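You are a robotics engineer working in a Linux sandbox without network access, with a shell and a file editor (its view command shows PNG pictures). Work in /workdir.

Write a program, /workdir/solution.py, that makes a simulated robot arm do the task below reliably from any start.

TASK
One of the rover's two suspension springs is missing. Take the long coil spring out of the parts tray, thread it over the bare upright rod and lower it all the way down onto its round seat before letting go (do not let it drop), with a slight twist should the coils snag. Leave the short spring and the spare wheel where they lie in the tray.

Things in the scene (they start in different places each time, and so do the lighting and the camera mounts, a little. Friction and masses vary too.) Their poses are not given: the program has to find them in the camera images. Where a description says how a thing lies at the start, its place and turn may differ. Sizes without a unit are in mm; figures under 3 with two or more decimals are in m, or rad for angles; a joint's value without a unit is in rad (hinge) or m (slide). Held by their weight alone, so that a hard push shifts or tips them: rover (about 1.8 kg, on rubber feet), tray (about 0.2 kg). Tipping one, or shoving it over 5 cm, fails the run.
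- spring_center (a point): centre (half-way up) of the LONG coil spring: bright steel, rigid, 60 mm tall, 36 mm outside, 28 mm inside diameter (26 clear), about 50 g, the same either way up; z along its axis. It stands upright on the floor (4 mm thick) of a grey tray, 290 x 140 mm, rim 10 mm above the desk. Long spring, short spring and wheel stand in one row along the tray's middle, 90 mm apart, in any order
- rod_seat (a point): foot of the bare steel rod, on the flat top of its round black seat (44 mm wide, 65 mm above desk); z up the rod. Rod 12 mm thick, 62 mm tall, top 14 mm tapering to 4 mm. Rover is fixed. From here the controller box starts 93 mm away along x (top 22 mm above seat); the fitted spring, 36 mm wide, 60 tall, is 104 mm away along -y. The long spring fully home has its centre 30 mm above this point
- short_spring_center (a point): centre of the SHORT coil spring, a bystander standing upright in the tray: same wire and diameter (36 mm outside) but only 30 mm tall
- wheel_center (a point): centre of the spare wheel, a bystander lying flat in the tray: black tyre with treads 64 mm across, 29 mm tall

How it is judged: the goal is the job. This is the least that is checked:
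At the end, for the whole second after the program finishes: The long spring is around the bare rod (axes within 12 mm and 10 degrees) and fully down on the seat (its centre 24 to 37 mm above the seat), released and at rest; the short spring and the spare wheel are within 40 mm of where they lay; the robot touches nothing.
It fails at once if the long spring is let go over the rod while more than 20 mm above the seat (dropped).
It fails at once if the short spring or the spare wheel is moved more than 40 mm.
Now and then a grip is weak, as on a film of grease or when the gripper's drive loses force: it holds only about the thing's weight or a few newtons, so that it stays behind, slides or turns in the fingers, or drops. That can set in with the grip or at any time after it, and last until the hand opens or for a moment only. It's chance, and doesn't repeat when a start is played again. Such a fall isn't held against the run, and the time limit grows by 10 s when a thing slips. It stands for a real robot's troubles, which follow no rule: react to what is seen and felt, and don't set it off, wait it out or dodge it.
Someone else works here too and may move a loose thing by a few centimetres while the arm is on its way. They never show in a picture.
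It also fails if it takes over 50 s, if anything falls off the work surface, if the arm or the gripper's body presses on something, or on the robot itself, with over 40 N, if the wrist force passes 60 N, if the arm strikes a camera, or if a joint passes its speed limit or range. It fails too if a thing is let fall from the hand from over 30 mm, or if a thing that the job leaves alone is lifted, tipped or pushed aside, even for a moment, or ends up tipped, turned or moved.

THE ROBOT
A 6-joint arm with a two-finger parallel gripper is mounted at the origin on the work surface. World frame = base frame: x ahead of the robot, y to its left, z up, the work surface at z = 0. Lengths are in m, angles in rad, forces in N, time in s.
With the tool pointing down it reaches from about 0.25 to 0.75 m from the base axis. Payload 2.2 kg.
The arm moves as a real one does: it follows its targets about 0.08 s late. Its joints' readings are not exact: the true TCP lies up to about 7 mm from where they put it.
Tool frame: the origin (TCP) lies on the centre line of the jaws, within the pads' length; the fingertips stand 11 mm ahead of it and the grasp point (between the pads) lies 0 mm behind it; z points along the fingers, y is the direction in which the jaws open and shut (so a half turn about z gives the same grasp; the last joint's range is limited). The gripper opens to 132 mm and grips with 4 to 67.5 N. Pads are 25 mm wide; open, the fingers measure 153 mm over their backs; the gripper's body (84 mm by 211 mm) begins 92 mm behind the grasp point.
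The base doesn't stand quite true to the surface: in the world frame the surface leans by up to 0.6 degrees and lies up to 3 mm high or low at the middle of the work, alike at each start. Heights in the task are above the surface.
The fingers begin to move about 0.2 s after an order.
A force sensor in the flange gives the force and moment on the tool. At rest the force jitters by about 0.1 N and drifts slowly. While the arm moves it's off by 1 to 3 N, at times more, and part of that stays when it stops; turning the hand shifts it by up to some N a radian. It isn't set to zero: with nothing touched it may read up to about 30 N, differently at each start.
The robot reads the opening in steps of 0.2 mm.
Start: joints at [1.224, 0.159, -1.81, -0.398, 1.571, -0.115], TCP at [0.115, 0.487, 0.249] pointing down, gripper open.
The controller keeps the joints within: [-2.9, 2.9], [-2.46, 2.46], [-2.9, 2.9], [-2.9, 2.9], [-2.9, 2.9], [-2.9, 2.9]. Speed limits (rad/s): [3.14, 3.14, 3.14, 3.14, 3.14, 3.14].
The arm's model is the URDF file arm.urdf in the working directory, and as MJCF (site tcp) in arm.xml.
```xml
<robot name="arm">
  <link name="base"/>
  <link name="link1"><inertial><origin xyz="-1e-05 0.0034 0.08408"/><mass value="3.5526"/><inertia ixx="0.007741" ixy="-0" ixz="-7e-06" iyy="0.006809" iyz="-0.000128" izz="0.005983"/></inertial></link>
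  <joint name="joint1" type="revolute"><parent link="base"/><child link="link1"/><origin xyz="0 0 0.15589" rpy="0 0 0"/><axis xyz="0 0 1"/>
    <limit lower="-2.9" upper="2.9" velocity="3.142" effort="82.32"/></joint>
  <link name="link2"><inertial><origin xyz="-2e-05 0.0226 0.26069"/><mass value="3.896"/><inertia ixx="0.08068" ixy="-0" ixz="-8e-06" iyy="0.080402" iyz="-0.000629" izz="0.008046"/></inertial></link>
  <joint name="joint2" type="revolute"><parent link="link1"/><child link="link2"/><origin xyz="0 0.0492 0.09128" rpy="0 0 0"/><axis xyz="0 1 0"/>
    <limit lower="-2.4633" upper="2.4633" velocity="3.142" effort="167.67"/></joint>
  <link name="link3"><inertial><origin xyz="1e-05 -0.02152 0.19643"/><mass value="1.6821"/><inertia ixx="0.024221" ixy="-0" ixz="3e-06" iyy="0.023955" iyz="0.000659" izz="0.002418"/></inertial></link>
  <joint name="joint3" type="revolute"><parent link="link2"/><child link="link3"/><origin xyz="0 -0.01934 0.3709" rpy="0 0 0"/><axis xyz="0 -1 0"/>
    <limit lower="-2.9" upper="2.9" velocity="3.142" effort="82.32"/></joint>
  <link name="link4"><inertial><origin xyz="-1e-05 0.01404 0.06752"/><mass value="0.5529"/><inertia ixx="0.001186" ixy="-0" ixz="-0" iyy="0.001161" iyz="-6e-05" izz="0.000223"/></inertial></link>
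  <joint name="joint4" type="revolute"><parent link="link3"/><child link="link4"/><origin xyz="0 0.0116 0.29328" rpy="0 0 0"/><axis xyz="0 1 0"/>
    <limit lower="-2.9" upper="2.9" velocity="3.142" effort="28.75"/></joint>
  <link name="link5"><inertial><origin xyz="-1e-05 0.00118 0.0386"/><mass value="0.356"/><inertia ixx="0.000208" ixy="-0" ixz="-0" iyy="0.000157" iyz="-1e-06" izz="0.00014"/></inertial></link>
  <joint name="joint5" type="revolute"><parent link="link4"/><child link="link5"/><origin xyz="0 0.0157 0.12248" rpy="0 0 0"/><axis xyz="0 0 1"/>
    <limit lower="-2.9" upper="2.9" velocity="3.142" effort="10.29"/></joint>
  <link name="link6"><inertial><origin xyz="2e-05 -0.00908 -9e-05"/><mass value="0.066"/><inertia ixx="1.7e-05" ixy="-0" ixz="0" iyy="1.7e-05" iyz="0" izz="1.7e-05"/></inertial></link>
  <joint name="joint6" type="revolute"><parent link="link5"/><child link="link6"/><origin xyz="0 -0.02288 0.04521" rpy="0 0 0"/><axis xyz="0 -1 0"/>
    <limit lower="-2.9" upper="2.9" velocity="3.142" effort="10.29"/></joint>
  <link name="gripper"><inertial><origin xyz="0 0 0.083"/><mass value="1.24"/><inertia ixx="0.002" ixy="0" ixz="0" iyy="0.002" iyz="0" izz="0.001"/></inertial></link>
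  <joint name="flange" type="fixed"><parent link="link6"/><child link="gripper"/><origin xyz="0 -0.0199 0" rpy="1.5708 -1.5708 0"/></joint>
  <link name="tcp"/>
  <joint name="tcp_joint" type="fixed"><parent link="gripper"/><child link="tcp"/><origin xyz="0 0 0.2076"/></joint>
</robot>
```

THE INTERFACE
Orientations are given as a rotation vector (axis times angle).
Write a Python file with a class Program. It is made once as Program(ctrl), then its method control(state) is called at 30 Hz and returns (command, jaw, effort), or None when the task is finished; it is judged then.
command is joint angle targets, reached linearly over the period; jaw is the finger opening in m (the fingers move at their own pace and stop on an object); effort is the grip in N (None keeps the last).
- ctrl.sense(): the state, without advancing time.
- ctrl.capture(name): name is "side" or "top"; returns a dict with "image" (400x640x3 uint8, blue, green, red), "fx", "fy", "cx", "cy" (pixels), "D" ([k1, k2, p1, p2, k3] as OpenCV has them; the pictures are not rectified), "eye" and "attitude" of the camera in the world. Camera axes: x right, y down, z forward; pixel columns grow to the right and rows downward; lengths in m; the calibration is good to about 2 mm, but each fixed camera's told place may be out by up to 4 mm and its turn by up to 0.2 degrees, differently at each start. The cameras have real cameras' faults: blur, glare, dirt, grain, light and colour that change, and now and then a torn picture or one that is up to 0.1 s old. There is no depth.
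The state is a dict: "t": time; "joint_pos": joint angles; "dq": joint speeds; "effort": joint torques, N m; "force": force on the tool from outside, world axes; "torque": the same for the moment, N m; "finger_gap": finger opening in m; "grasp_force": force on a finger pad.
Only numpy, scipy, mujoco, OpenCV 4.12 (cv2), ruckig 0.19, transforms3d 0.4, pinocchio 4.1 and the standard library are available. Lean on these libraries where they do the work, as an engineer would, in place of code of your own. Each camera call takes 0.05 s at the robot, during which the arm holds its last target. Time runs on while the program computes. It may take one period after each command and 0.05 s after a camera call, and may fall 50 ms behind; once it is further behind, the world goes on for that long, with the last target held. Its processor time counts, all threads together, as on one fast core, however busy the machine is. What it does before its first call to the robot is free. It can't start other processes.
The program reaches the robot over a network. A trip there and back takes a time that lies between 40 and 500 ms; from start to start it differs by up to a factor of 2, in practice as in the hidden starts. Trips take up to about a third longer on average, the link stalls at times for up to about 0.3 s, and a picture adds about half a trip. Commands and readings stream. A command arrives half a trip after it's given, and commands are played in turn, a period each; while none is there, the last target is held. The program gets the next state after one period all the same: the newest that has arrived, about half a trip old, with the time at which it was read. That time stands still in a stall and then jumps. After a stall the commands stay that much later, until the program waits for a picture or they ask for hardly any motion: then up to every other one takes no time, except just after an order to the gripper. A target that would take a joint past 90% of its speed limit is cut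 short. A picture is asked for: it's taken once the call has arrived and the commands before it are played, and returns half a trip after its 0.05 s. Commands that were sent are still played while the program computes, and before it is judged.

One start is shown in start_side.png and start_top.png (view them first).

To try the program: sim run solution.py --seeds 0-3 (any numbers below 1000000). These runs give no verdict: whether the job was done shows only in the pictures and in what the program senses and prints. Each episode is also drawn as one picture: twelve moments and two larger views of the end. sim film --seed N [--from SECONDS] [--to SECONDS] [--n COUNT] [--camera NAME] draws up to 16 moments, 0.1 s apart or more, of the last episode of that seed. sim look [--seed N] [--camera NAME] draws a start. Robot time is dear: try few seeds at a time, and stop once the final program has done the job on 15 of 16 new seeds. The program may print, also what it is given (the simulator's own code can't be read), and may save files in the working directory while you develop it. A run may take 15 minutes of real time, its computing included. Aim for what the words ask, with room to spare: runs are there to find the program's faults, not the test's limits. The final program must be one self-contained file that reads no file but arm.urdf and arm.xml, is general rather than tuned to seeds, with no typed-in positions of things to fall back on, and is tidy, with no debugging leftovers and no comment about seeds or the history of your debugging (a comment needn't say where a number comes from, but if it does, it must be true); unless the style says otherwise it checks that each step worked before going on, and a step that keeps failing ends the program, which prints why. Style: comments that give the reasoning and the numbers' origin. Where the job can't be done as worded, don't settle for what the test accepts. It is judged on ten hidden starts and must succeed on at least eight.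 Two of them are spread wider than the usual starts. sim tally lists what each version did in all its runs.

View /workdir/start_side.png

View /workdir/start_top.png

```bash
cd /workdir; ls -la; cat arm.xml; sim --help; nproc; python -V
```

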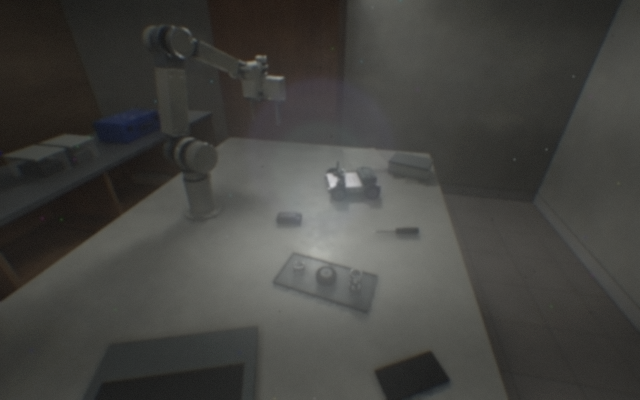

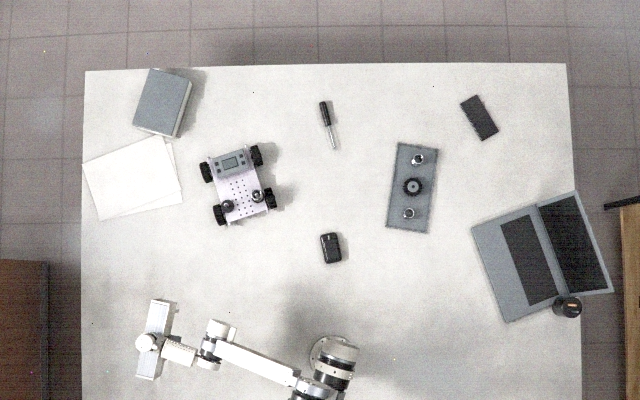

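```text
total 736
drwxr-xr-x  3 agent agent   4096 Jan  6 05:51 .
drwxr-xr-x 23 root  root    4096 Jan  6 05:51 ..
-rw-r--r--  1 agent agent   3021 Jan  1  1970 arm.urdf
-rw-r--r--  1 agent agent   2059 Jan  1  1970 arm.xml
drwxr-xr-x  2 agent agent   4096 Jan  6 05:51 pics
-rw-r--r--  1 agent agent 270192 Jan  1  1970 start_side.png
-rw-r--r--  1 agent agent 458842 Jan  1  1970 start_top.png
<mujoco model="arm">
  <compiler angle="radian" eulerseq="XYZ"/>
  <worldbody>
    <body name="link1" pos="0 0 0.15589" euler="0 0 0">
      <joint name="joint1" axis="0 0 1" range="-2.9 2.9" armature="1.7"/>
      <inertial pos="-1e-05 0.0034 0.08408" mass="3.5526" fullinertia="0.007741 0.006809 0.005983 -0 -7e-06 -0.000128"/>
      <body name="link2" pos="0 0.0492 0.09128" euler="0 0 0">
        <joint name="joint2" axis="0 1 0" range="-2.4633 2.4633" armature="4.17"/>
        <inertial pos="-2e-05 0.0226 0.26069" mass="3.896" fullinertia="0.08068 0.080402 0.008046 -0 -8e-06 -0.000629"/>
        <body name="link3" pos="0 -0.01934 0.3709" euler="0 0 0">
          <joint name="joint3" axis="0 -1 0" range="-2.9 2.9" armature="1.51"/>
          <inertial pos="1e-05 -0.02152 0.19643" mass="1.6821" fullinertia="0.024221 0.023955 0.002418 -0 3e-06 0.000659"/>
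          <body name="link4" pos="0 0.0116 0.29328" euler="0 0 0">
            <joint name="joint4" axis="0 1 0" range="-2.9 2.9" armature="0.213"/>
            <inertial pos="-1e-05 0.01404 0.06752" mass="0.5529" fullinertia="0.001186 0.001161 0.000223 -0 -0 -6e-05"/>
            <body name="link5" pos="0 0.0157 0.12248" euler="0 0 0">
              <joint name="joint5" axis="0 0 1" range="-2.9 2.9" armature="0.0499"/>
              <inertial pos="-1e-05 0.00118 0.0386" mass="0.356" fullinertia="0.000208 0.000157 0.00014 -0 -0 -1e-06"/>
              <body name="link6" pos="0 -0.02288 0.04521" euler="0 0 0">
                <joint name="joint6" axis="0 -1 0" range="-2.9 2.9" armature="0.04"/>
                <inertial pos="2e-05 -0.00908 -9e-05" mass="0.066" fullinertia="1.7e-05 1.7e-05 1.7e-05 -0 0 0"/>
                <body name="gripper" pos="0 -0.0199 0" euler="1.5708 -1.5708 0">
                  <inertial pos="0 0 0.083" mass="1.24" diaginertia="0.002 0.002 0.001"/>
                  <site name="tcp" pos="0 0 0.2076"/>
                </body>
              </body>
            </body>
          </body>
        </body>
      </body>
    </body>
  </worldbody>
</mujoco>usage: sim [-h] {run,look,film,tally} ...

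positional arguments:
  {run,look,film,tally}

options:
  -h, --help            show this help message and exit
4
Python 3.13.15
```

```bash
cd /workdir; for c in run look film tally; do sim $c --help; done; ls pics; python -c "
import cv2
for n,(x0,y0,x1,y1) in {'top':(180,120,460,250),'side':(260,150,400,320)}.items():
    im=cv2.imread(f'start_{n}.png')[y0:y1,x0:x1]
    cv2.imwrite(f'/tmp/{n}.png',cv2.resize(im,None,fx=6,fy=6,interpolation=cv2.INTER_CUBIC))
"; pip list 2>/dev/null
```

View /tmp/top.png

View /tmp/side.png

```text
usage: sim run [-h] [--seeds SEEDS] [--film] program

positional arguments:
  program

options:
  -h, --help     show this help message and exit
  --seeds SEEDS
  --film
usage: sim look [-h] [--seed SEED] [--camera CAMERA]

options:
  -h, --help       show this help message and exit
  --seed SEED
  --camera CAMERA
usage: sim film [-h] [--seed SEED] [--from START] [--to STOP] [--n N]
                [--camera CAMERA]

options:
  -h, --help       show this help message and exit
  --seed SEED
  --from START
  --to STOP
  --n N
  --camera CAMERA
usage: sim tally [-h] [program]

positional arguments:
  program

options:
  -h, --help  show this help message and exit
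```

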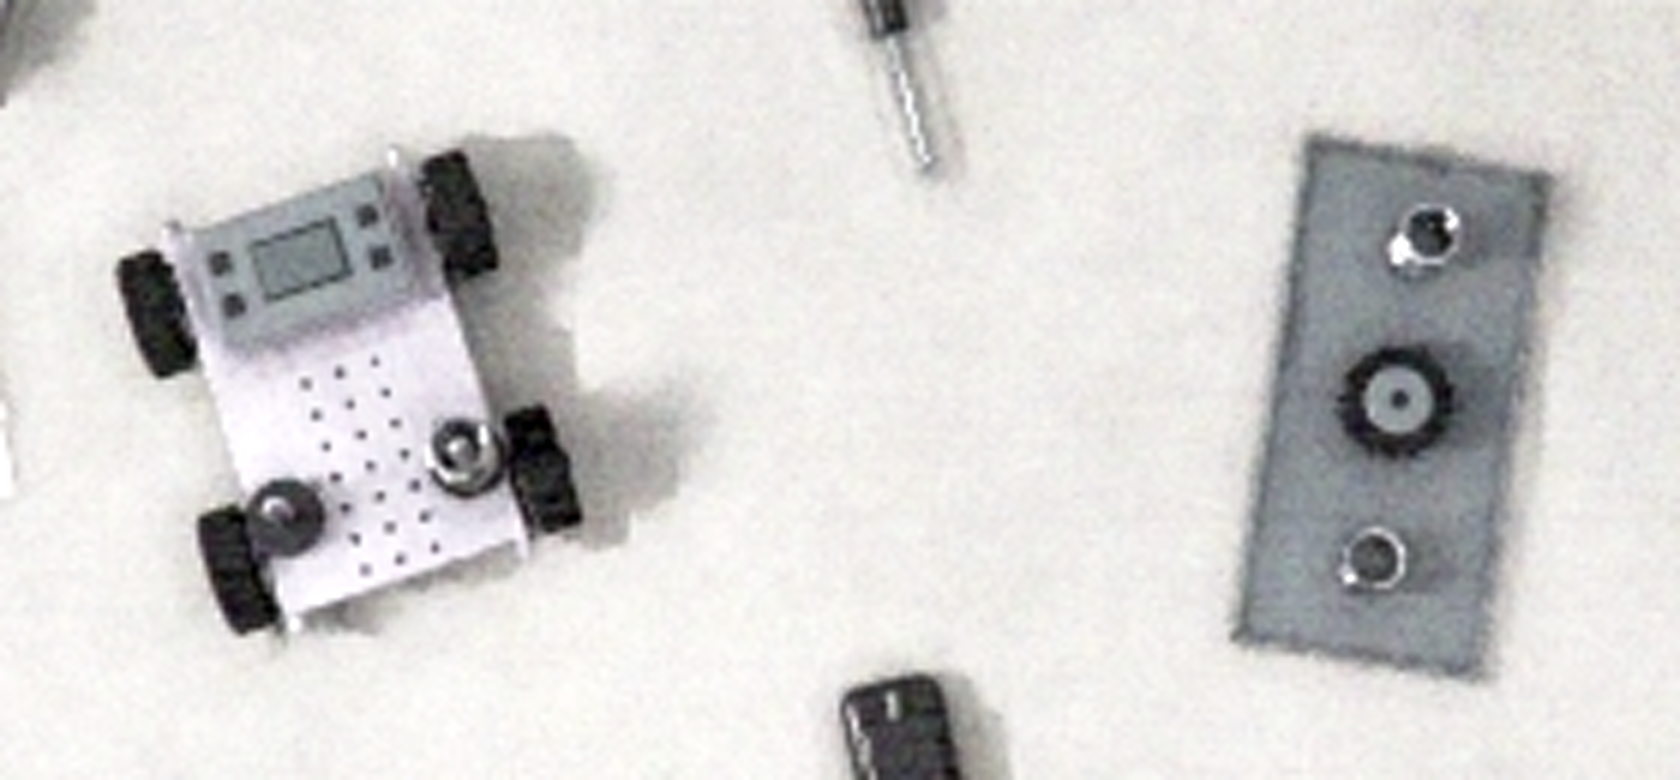

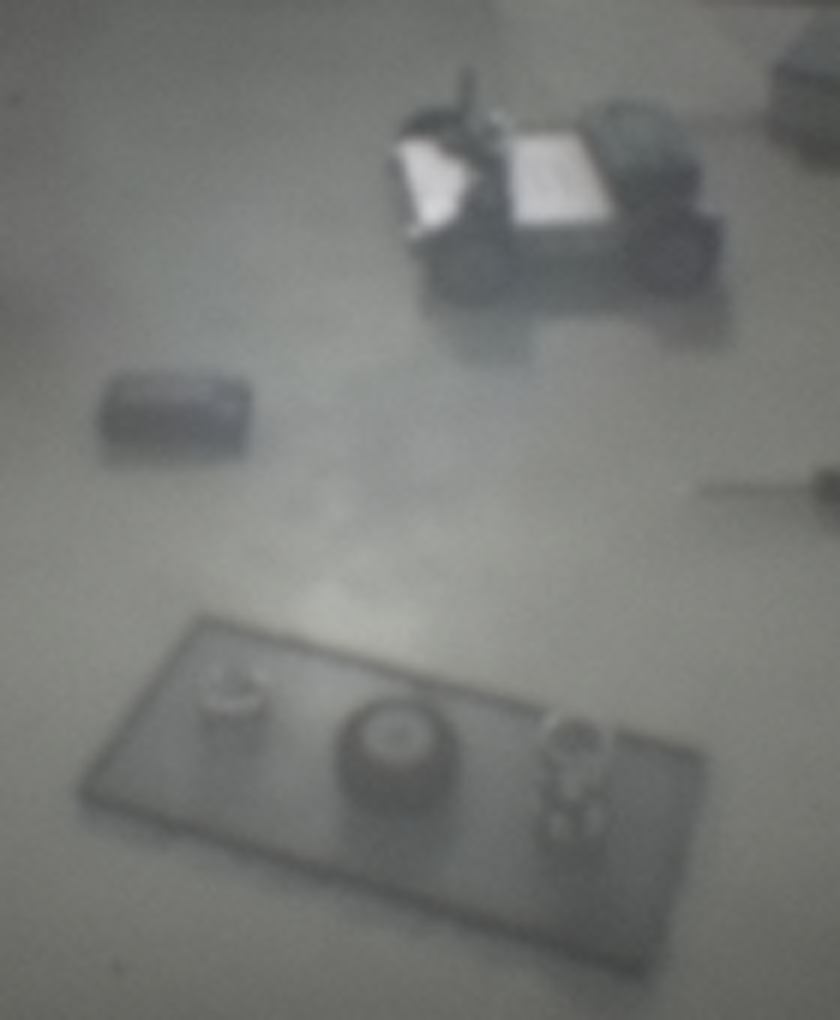

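```bash
cd /workdir; time sim look --seed 1; sim look --seed 2 --camera top; ls -la pics; sim tally
```

```text
picture: /workdir/pics/look_1.png
picture: /workdir/pics/look_2.png
total 672
drwxr-xr-x 2 agent agent   4096 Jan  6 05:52 .
drwxr-xr-x 3 agent agent   4096 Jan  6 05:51 ..
-rw-r--r-- 1 agent agent 285962 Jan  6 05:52 look_1.png
-rw-r--r-- 1 agent agent 393210 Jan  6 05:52 look_2.png
no runs yet

real	0m4.386s
user	0m0.042s
sys	0m0.000s
```

View /workdir/pics/look_1.png

View /workdir/pics/look_2.png

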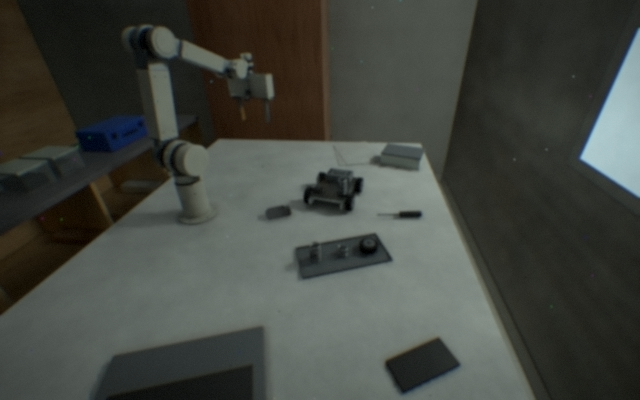

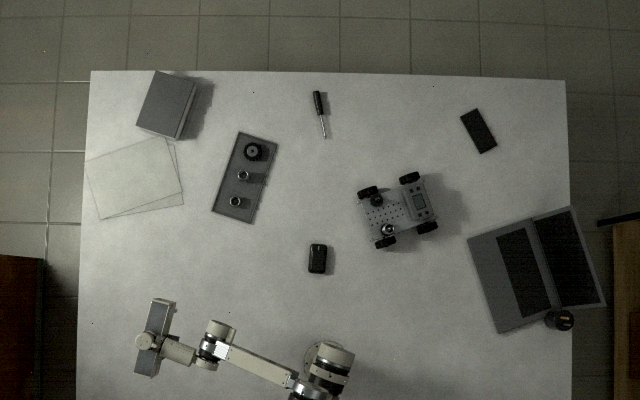

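```bash
mkdir -p /workdir/dev/data; cd /workdir; cat > dev/grab.py <<'E'
import numpy as np, pickle, time, os
class Program:
    def __init__(s,ctrl):
        s.c=ctrl
    def control(s,st):
        out=[]
        print({k:v for k,v in st.items()})
        for n in ['top','side']*3:
            d=s.c.capture(n); d['name']=n; out.append(d)
            print(n,s.c.sense()['t'])
        for d in out[:2]: print({k:v for k,v in d.items() if k!='image'})
        tag='%d'%(abs(hash(tuple(np.round(out[0]['eye'],6))))%10**6)
        print('TAG',tag)
        pickle.dump(out,open(f'dev/data/g_{tag}.pkl','wb'))
        return None
E
time sim run dev/grab.py --seeds 0-3; ls dev/data pics
```

```text
seed 0: ran (2.51 s)
  peaks (forces smoothed over 0.04 s; joint_speed as a share of its limit): {'wrist_N': 0.17, 'joint_speed': 0.0}
  printed:
    {'t': 0.0, 'joint_pos': array([ 1.22438448,  0.15945218, -1.81056065, -0.39711989,  1.57080379,
           -0.11465581]), 'dq': array([ 8.16303371e-04, -4.68521925e-04, -1.76389217e-03, -1.44151921e-03,
           -1.26058018e-03, -9.35273938e-05]), 'effort': array([-3.83492916e-02, -1.56404791e+01,  1.64305562e+01, -3.02921407e+00,
           -1.54654114e-02,  1.73148477e-02]), 'force': array([  5.71352981,  10.87307892, -18.20549643]), 'torque': array([ 0.28785663, -0.35037356, -0.11783591]), 'grasp_force': 0.0, 'finger_gap': 0.1323}
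    top 0.15
    side 0.3833
    top 0.575
    side 0.7583
    top 0.9583
    side 1.1583
    {'fx': 676.6, 'fy': 676.6, 'cx': 313.0, 'cy': 206.1, 'D': array([-0.1741,  0.    ,  0.    ,  0.    ,  0.    ]), 'eye': array([0.28968677, 0.05437957, 2.25474996]), 'attitude': array([-2.16074044,  2.17356121, -0.11519191]), 'name': 'top'}
    {'fx': 293.4666666666667, 'fy': 293.4666666666667, 'cx': 327.0333333333333, 'cy': 193.56666666666666, 'D': array([0., 0., 0., 0., 0.]), 'eye': array([ 0.65303927, -0.92484908,  0.64350964]), 'attitude': array([-2.08816851, -0.14341317,  0.07517617]), 'name': 'side'}
    TAG 43547
seed 1: ran (2.98 s)
  peaks (forces smoothed over 0.04 s; joint_speed as a share of its limit): {'wrist_N': 0.17, 'joint_speed': 0.0}
  printed:
    {'t': 0.0, 'joint_pos': array([ 1.22441053,  0.15947606, -1.81059699, -0.39714582,  1.57081114,
           -0.1145869 ]), 'dq': array([-0.0002819 ,  0.00030563, -0.00152967, -0.00084667,  0.00179536,
            0.00129215]), 'effort': array([ -0.02892683, -15.69745664,  16.45206149,  -3.02276129,
             0.03254934,   0.04039729]), 'force': array([  1.5892539 , -10.44285794,  -4.69661732]), 'torque': array([-0.11182228,  0.03747248, -0.10558156]), 'grasp_force': 0.0, 'finger_gap': 0.1323}
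    top 0.2
    side 0.4417
    top 0.75
    side 1.025
    top 1.3333
    side 1.6167
    {'fx': 676.6, 'fy': 676.6, 'cx': 313.0, 'cy': 206.1, 'D': array([-0.1741,  0.    ,  0.    ,  0.    ,  0.    ]), 'eye': array([0.27475583, 0.06419039, 2.27746733]), 'attitude': array([-2.14120017,  2.1853031 , -0.1160392 ]), 'name': 'top'}
    {'fx': 293.4666666666667, 'fy': 293.4666666666667, 'cx': 327.0333333333333, 'cy': 193.56666666666666, 'D': array([0., 0., 0., 0., 0.]), 'eye': array([ 0.65261364, -0.9103165 ,  0.65769401]), 'attitude': array([-2.10406223, -0.10622482,  0.09942251]), 'name': 'side'}
    TAG 270768
seed 2: ran (3.15 s)
  peaks (forces smoothed over 0.04 s; joint_speed as a share of its limit): {'wrist_N': 0.17, 'joint_speed': 0.0}
  printed:
    {'t': 0.0, 'joint_pos': array([ 1.2244456 ,  0.15947695, -1.81058023, -0.39712232,  1.5707828 ,
           -0.11456599]), 'dq': array([-0.00047994, -0.00068589,  0.00083635, -0.00020759,  0.00102586,
           -0.00126125]), 'effort': array([-3.81931987e-02, -1.57357576e+01,  1.64288581e+01, -3.03008027e+00,
           -1.15227563e-02, -3.13645622e-02]), 'force': array([ -0.42815432,  -3.91587833, -15.64401915]), 'torque': array([ 0.10849976,  0.22501018, -0.05780174]), 'grasp_force': 0.0, 'finger_gap': 0.1323}
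    top 0.2667
    side 0.5417
    top 0.8583
    side 1.1667
    top 1.4583
    side 1.775
    {'fx': 676.6, 'fy': 676.6, 'cx': 313.0, 'cy': 206.1, 'D': array([-0.1741,  0.    ,  0.    ,  0.    ,  0.    ]), 'eye': array([0.28444562, 0.08210125, 2.28050423]), 'attitude': array([-2.1888393 ,  2.15461693, -0.13341773]), 'name': 'top'}
    {'fx': 293.4666666666667, 'fy': 293.4666666666667, 'cx': 327.0333333333333, 'cy': 193.56666666666666, 'D': array([0., 0., 0., 0., 0.]), 'eye': array([ 0.64842963, -0.90762373,  0.67911667]), 'attitude': array([-2.12927608, -0.13872164,  0.06646716]), 'name': 'side'}
    TAG 230923
seed 3: ran (3.06 s)
  peaks (forces smoothed over 0.04 s; joint_speed as a share of its limit): {'wrist_N': 0.17, 'joint_speed': 0.0}
  printed:
    {'t': 0.0, 'joint_pos': array([ 1.22442033,  0.15947226, -1.81060625, -0.39712528,  1.57084621,
           -0.11460062]), 'dq': array([-7.41468729e-04,  8.19156143e-04,  2.53885303e-07,  1.08537534e-04,
           -2.50132616e-04, -8.88316582e-04]), 'effort': array([-7.45600531e-02, -1.58001070e+01,  1.64190693e+01, -2.98133277e+00,
            8.98119987e-03, -6.29658500e-03]), 'force': array([5.15563519, 0.04054218, 0.60114992]), 'torque': array([-0.00308322, -0.06691561, -0.03197104]), 'grasp_force': 0.0, 'finger_gap': 0.1323}
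    top 0.2083
    side 0.5167
    top 0.7917
    side 1.0833
    top 1.3917
    side 1.6833
    {'fx': 676.6, 'fy': 676.6, 'cx': 313.0, 'cy': 206.1, 'D': array([-0.1741,  0.    ,  0.    ,  0.    ,  0.    ]), 'eye': array([0.29771387, 0.0651781 , 2.28177206]), 'attitude': array([-2.19707684,  2.14689186, -0.09600314]), 'name': 'top'}
    {'fx': 293.4666666666667, 'fy': 293.4666666666667, 'cx': 327.0333333333333, 'cy': 193.56666666666666, 'D': array([0., 0., 0., 0., 0.]), 'eye': array([ 0.63262947, -0.90291191,  0.64335971]), 'attitude': array([-2.09341944, -0.13923687,  0.07486189]), 'name': 'side'}
    TAG 336093
4 run
dev/data:
g_230923.pkl
g_270768.pkl
g_336093.pkl
g_43547.pkl

pics:
look_1.png
look_2.png

real	0m11.:00s
user	0m0.035s
sys	0m0.012s
```

```bash
cd /workdir; mkdir -p dev/looks; for s in $(seq 0 47); do sim look --seed $s --camera top >/dev/null; mv pics/look_$s.png dev/looks/top_$s.png; sim look --seed $s --camera side >/dev/null; mv pics/look_$s.png dev/looks/side_$s.png; done; python -c "
import cv2,numpy as np
for k in range(2):
    t=[cv2.imread(f'dev/looks/top_{s}.png')[70:310,130:510] for s in range(24*k,24*k+24)]
    cv2.imwrite(f'/tmp/m{k}.png',np.vstack([np.hstack(t[i*4:i*4+4]) for i in range(6)]))
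"; sim tally
```

View /tmp/m0.png

View /tmp/m1.png

```text
version 1, dev/grab.py: 4 runs, on seeds 0-3; peak wrist force 0 N, highest fall 0 mm, largest shift of a thing to be left alone 0 mm
The program as it stands hasn't run.
mv: cannot stat 'pics/look_0.png': No such file or directory
mv: cannot stat 'pics/look_0.png': No such file or directory
mv: cannot stat 'pics/look_1.png': No such file or directory
mv: cannot stat 'pics/look_2.png': No such file or directory
mv: cannot stat 'pics/look_3.png': No such file or directory
mv: cannot stat 'pics/look_4.png': No such file or directory
mv: cannot stat 'pics/look_5.png': No such file or directory
mv: cannot stat 'pics/look_6.png': No such file or directory
mv: cannot stat 'pics/look_7.png': No such file or directory
mv: cannot stat 'pics/look_8.png': No such file or directory
mv: cannot stat 'pics/look_9.png': No such file or directory
mv: cannot stat 'pics/look_10.png': No such file or directory
mv: cannot stat 'pics/look_11.png': No such file or directory
mv: cannot stat 'pics/look_12.png': No such file or directory
mv: cannot stat 'pics/look_13.png': No such file or directory
mv: cannot stat 'pics/look_14.png': No such file or directory
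mv: cannot stat 'pics/look_15.png': No such file or directory
mv: cannot stat 'pics/look_16.png': No such file or directory
mv: cannot stat 'pics/look_17.png': No such file or directory
mv: cannot stat 'pics/look_18.png': No such file or directory
mv: cannot stat 'pics/look_19.png': No such file or directory
mv: cannot stat 'pics/look_20.png': No such file or directory
mv: cannot stat 'pics/look_21.png': No such file or directory
mv: cannot stat 'pics/look_22.png': No such file or directory
mv: cannot stat 'pics/look_23.png': No such file or directory
mv: cannot stat 'pics/look_24.png': No such file or directory
mv: cannot stat 'pics/look_25.png': No such file or directory
mv: cannot stat 'pics/look_26.png': No such file or directory
mv: cannot stat 'pics/look_27.png': No such file or directory
mv: cannot stat 'pics/look_28.png': No such file or directory
mv: cannot stat 'pics/look_29.png': No such file or directory
mv: cannot stat 'pics/look_30.png': No such file or directory
mv: cannot stat 'pics/look_31.png': No such file or directory
mv: cannot stat 'pics/look_32.png': No such file or directory
mv: cannot stat 'pics/look_33.png': No such file or directory
mv: cannot stat 'pics/look_34.png': No such file or directory
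mv: cannot stat 'pics/look_35.png': No such file or directory
mv: cannot stat 'pics/look_36.png': No such file or directory
mv: cannot stat 'pics/look_37.png': No such file or directory
mv: cannot stat 'pics/look_38.png': No such file or directory
mv: cannot stat 'pics/look_39.png': No such file or directory
mv: cannot stat 'pics/look_40.png': No such file or directory
mv: cannot stat 'pics/look_41.png': No such file or directory
mv: cannot stat 'pics/look_42.png': No such file or directory
mv: cannot stat 'pics/look_43.png': No such file or directory
mv: cannot stat 'pics/look_44.png': No such file or directory
mv: cannot stat 'pics/look_45.png': No such file or directory
mv: cannot stat 'pics/look_46.png': No such file or directory
mv: cannot stat 'pics/look_47.png': No such file or directory
[ WARN:0@0.022] global loadsave.cpp:275 findDecoder imread_('dev/looks/top_0.png'): can't open/read file: check file path/integrity
Traceback (most recent call last):
  File "<string>", line 4, in <module>
    t=[cv2.imread(f'dev/looks/top_{s}.png')[70:310,130:510] for s in range(24*k,24*k+24)]
       ~~~~~~~~~~~~~~~~~~~~~~~~~~~~~~~~~~~~^^^^^^^^^^^^^^^^
TypeError: 'NoneType' object is not subscriptable
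```

```text
The path /tmp/m0.png does not exist. Please provide a valid path.
```

```text
The path /tmp/m1.png does not exist. Please provide a valid path.
```

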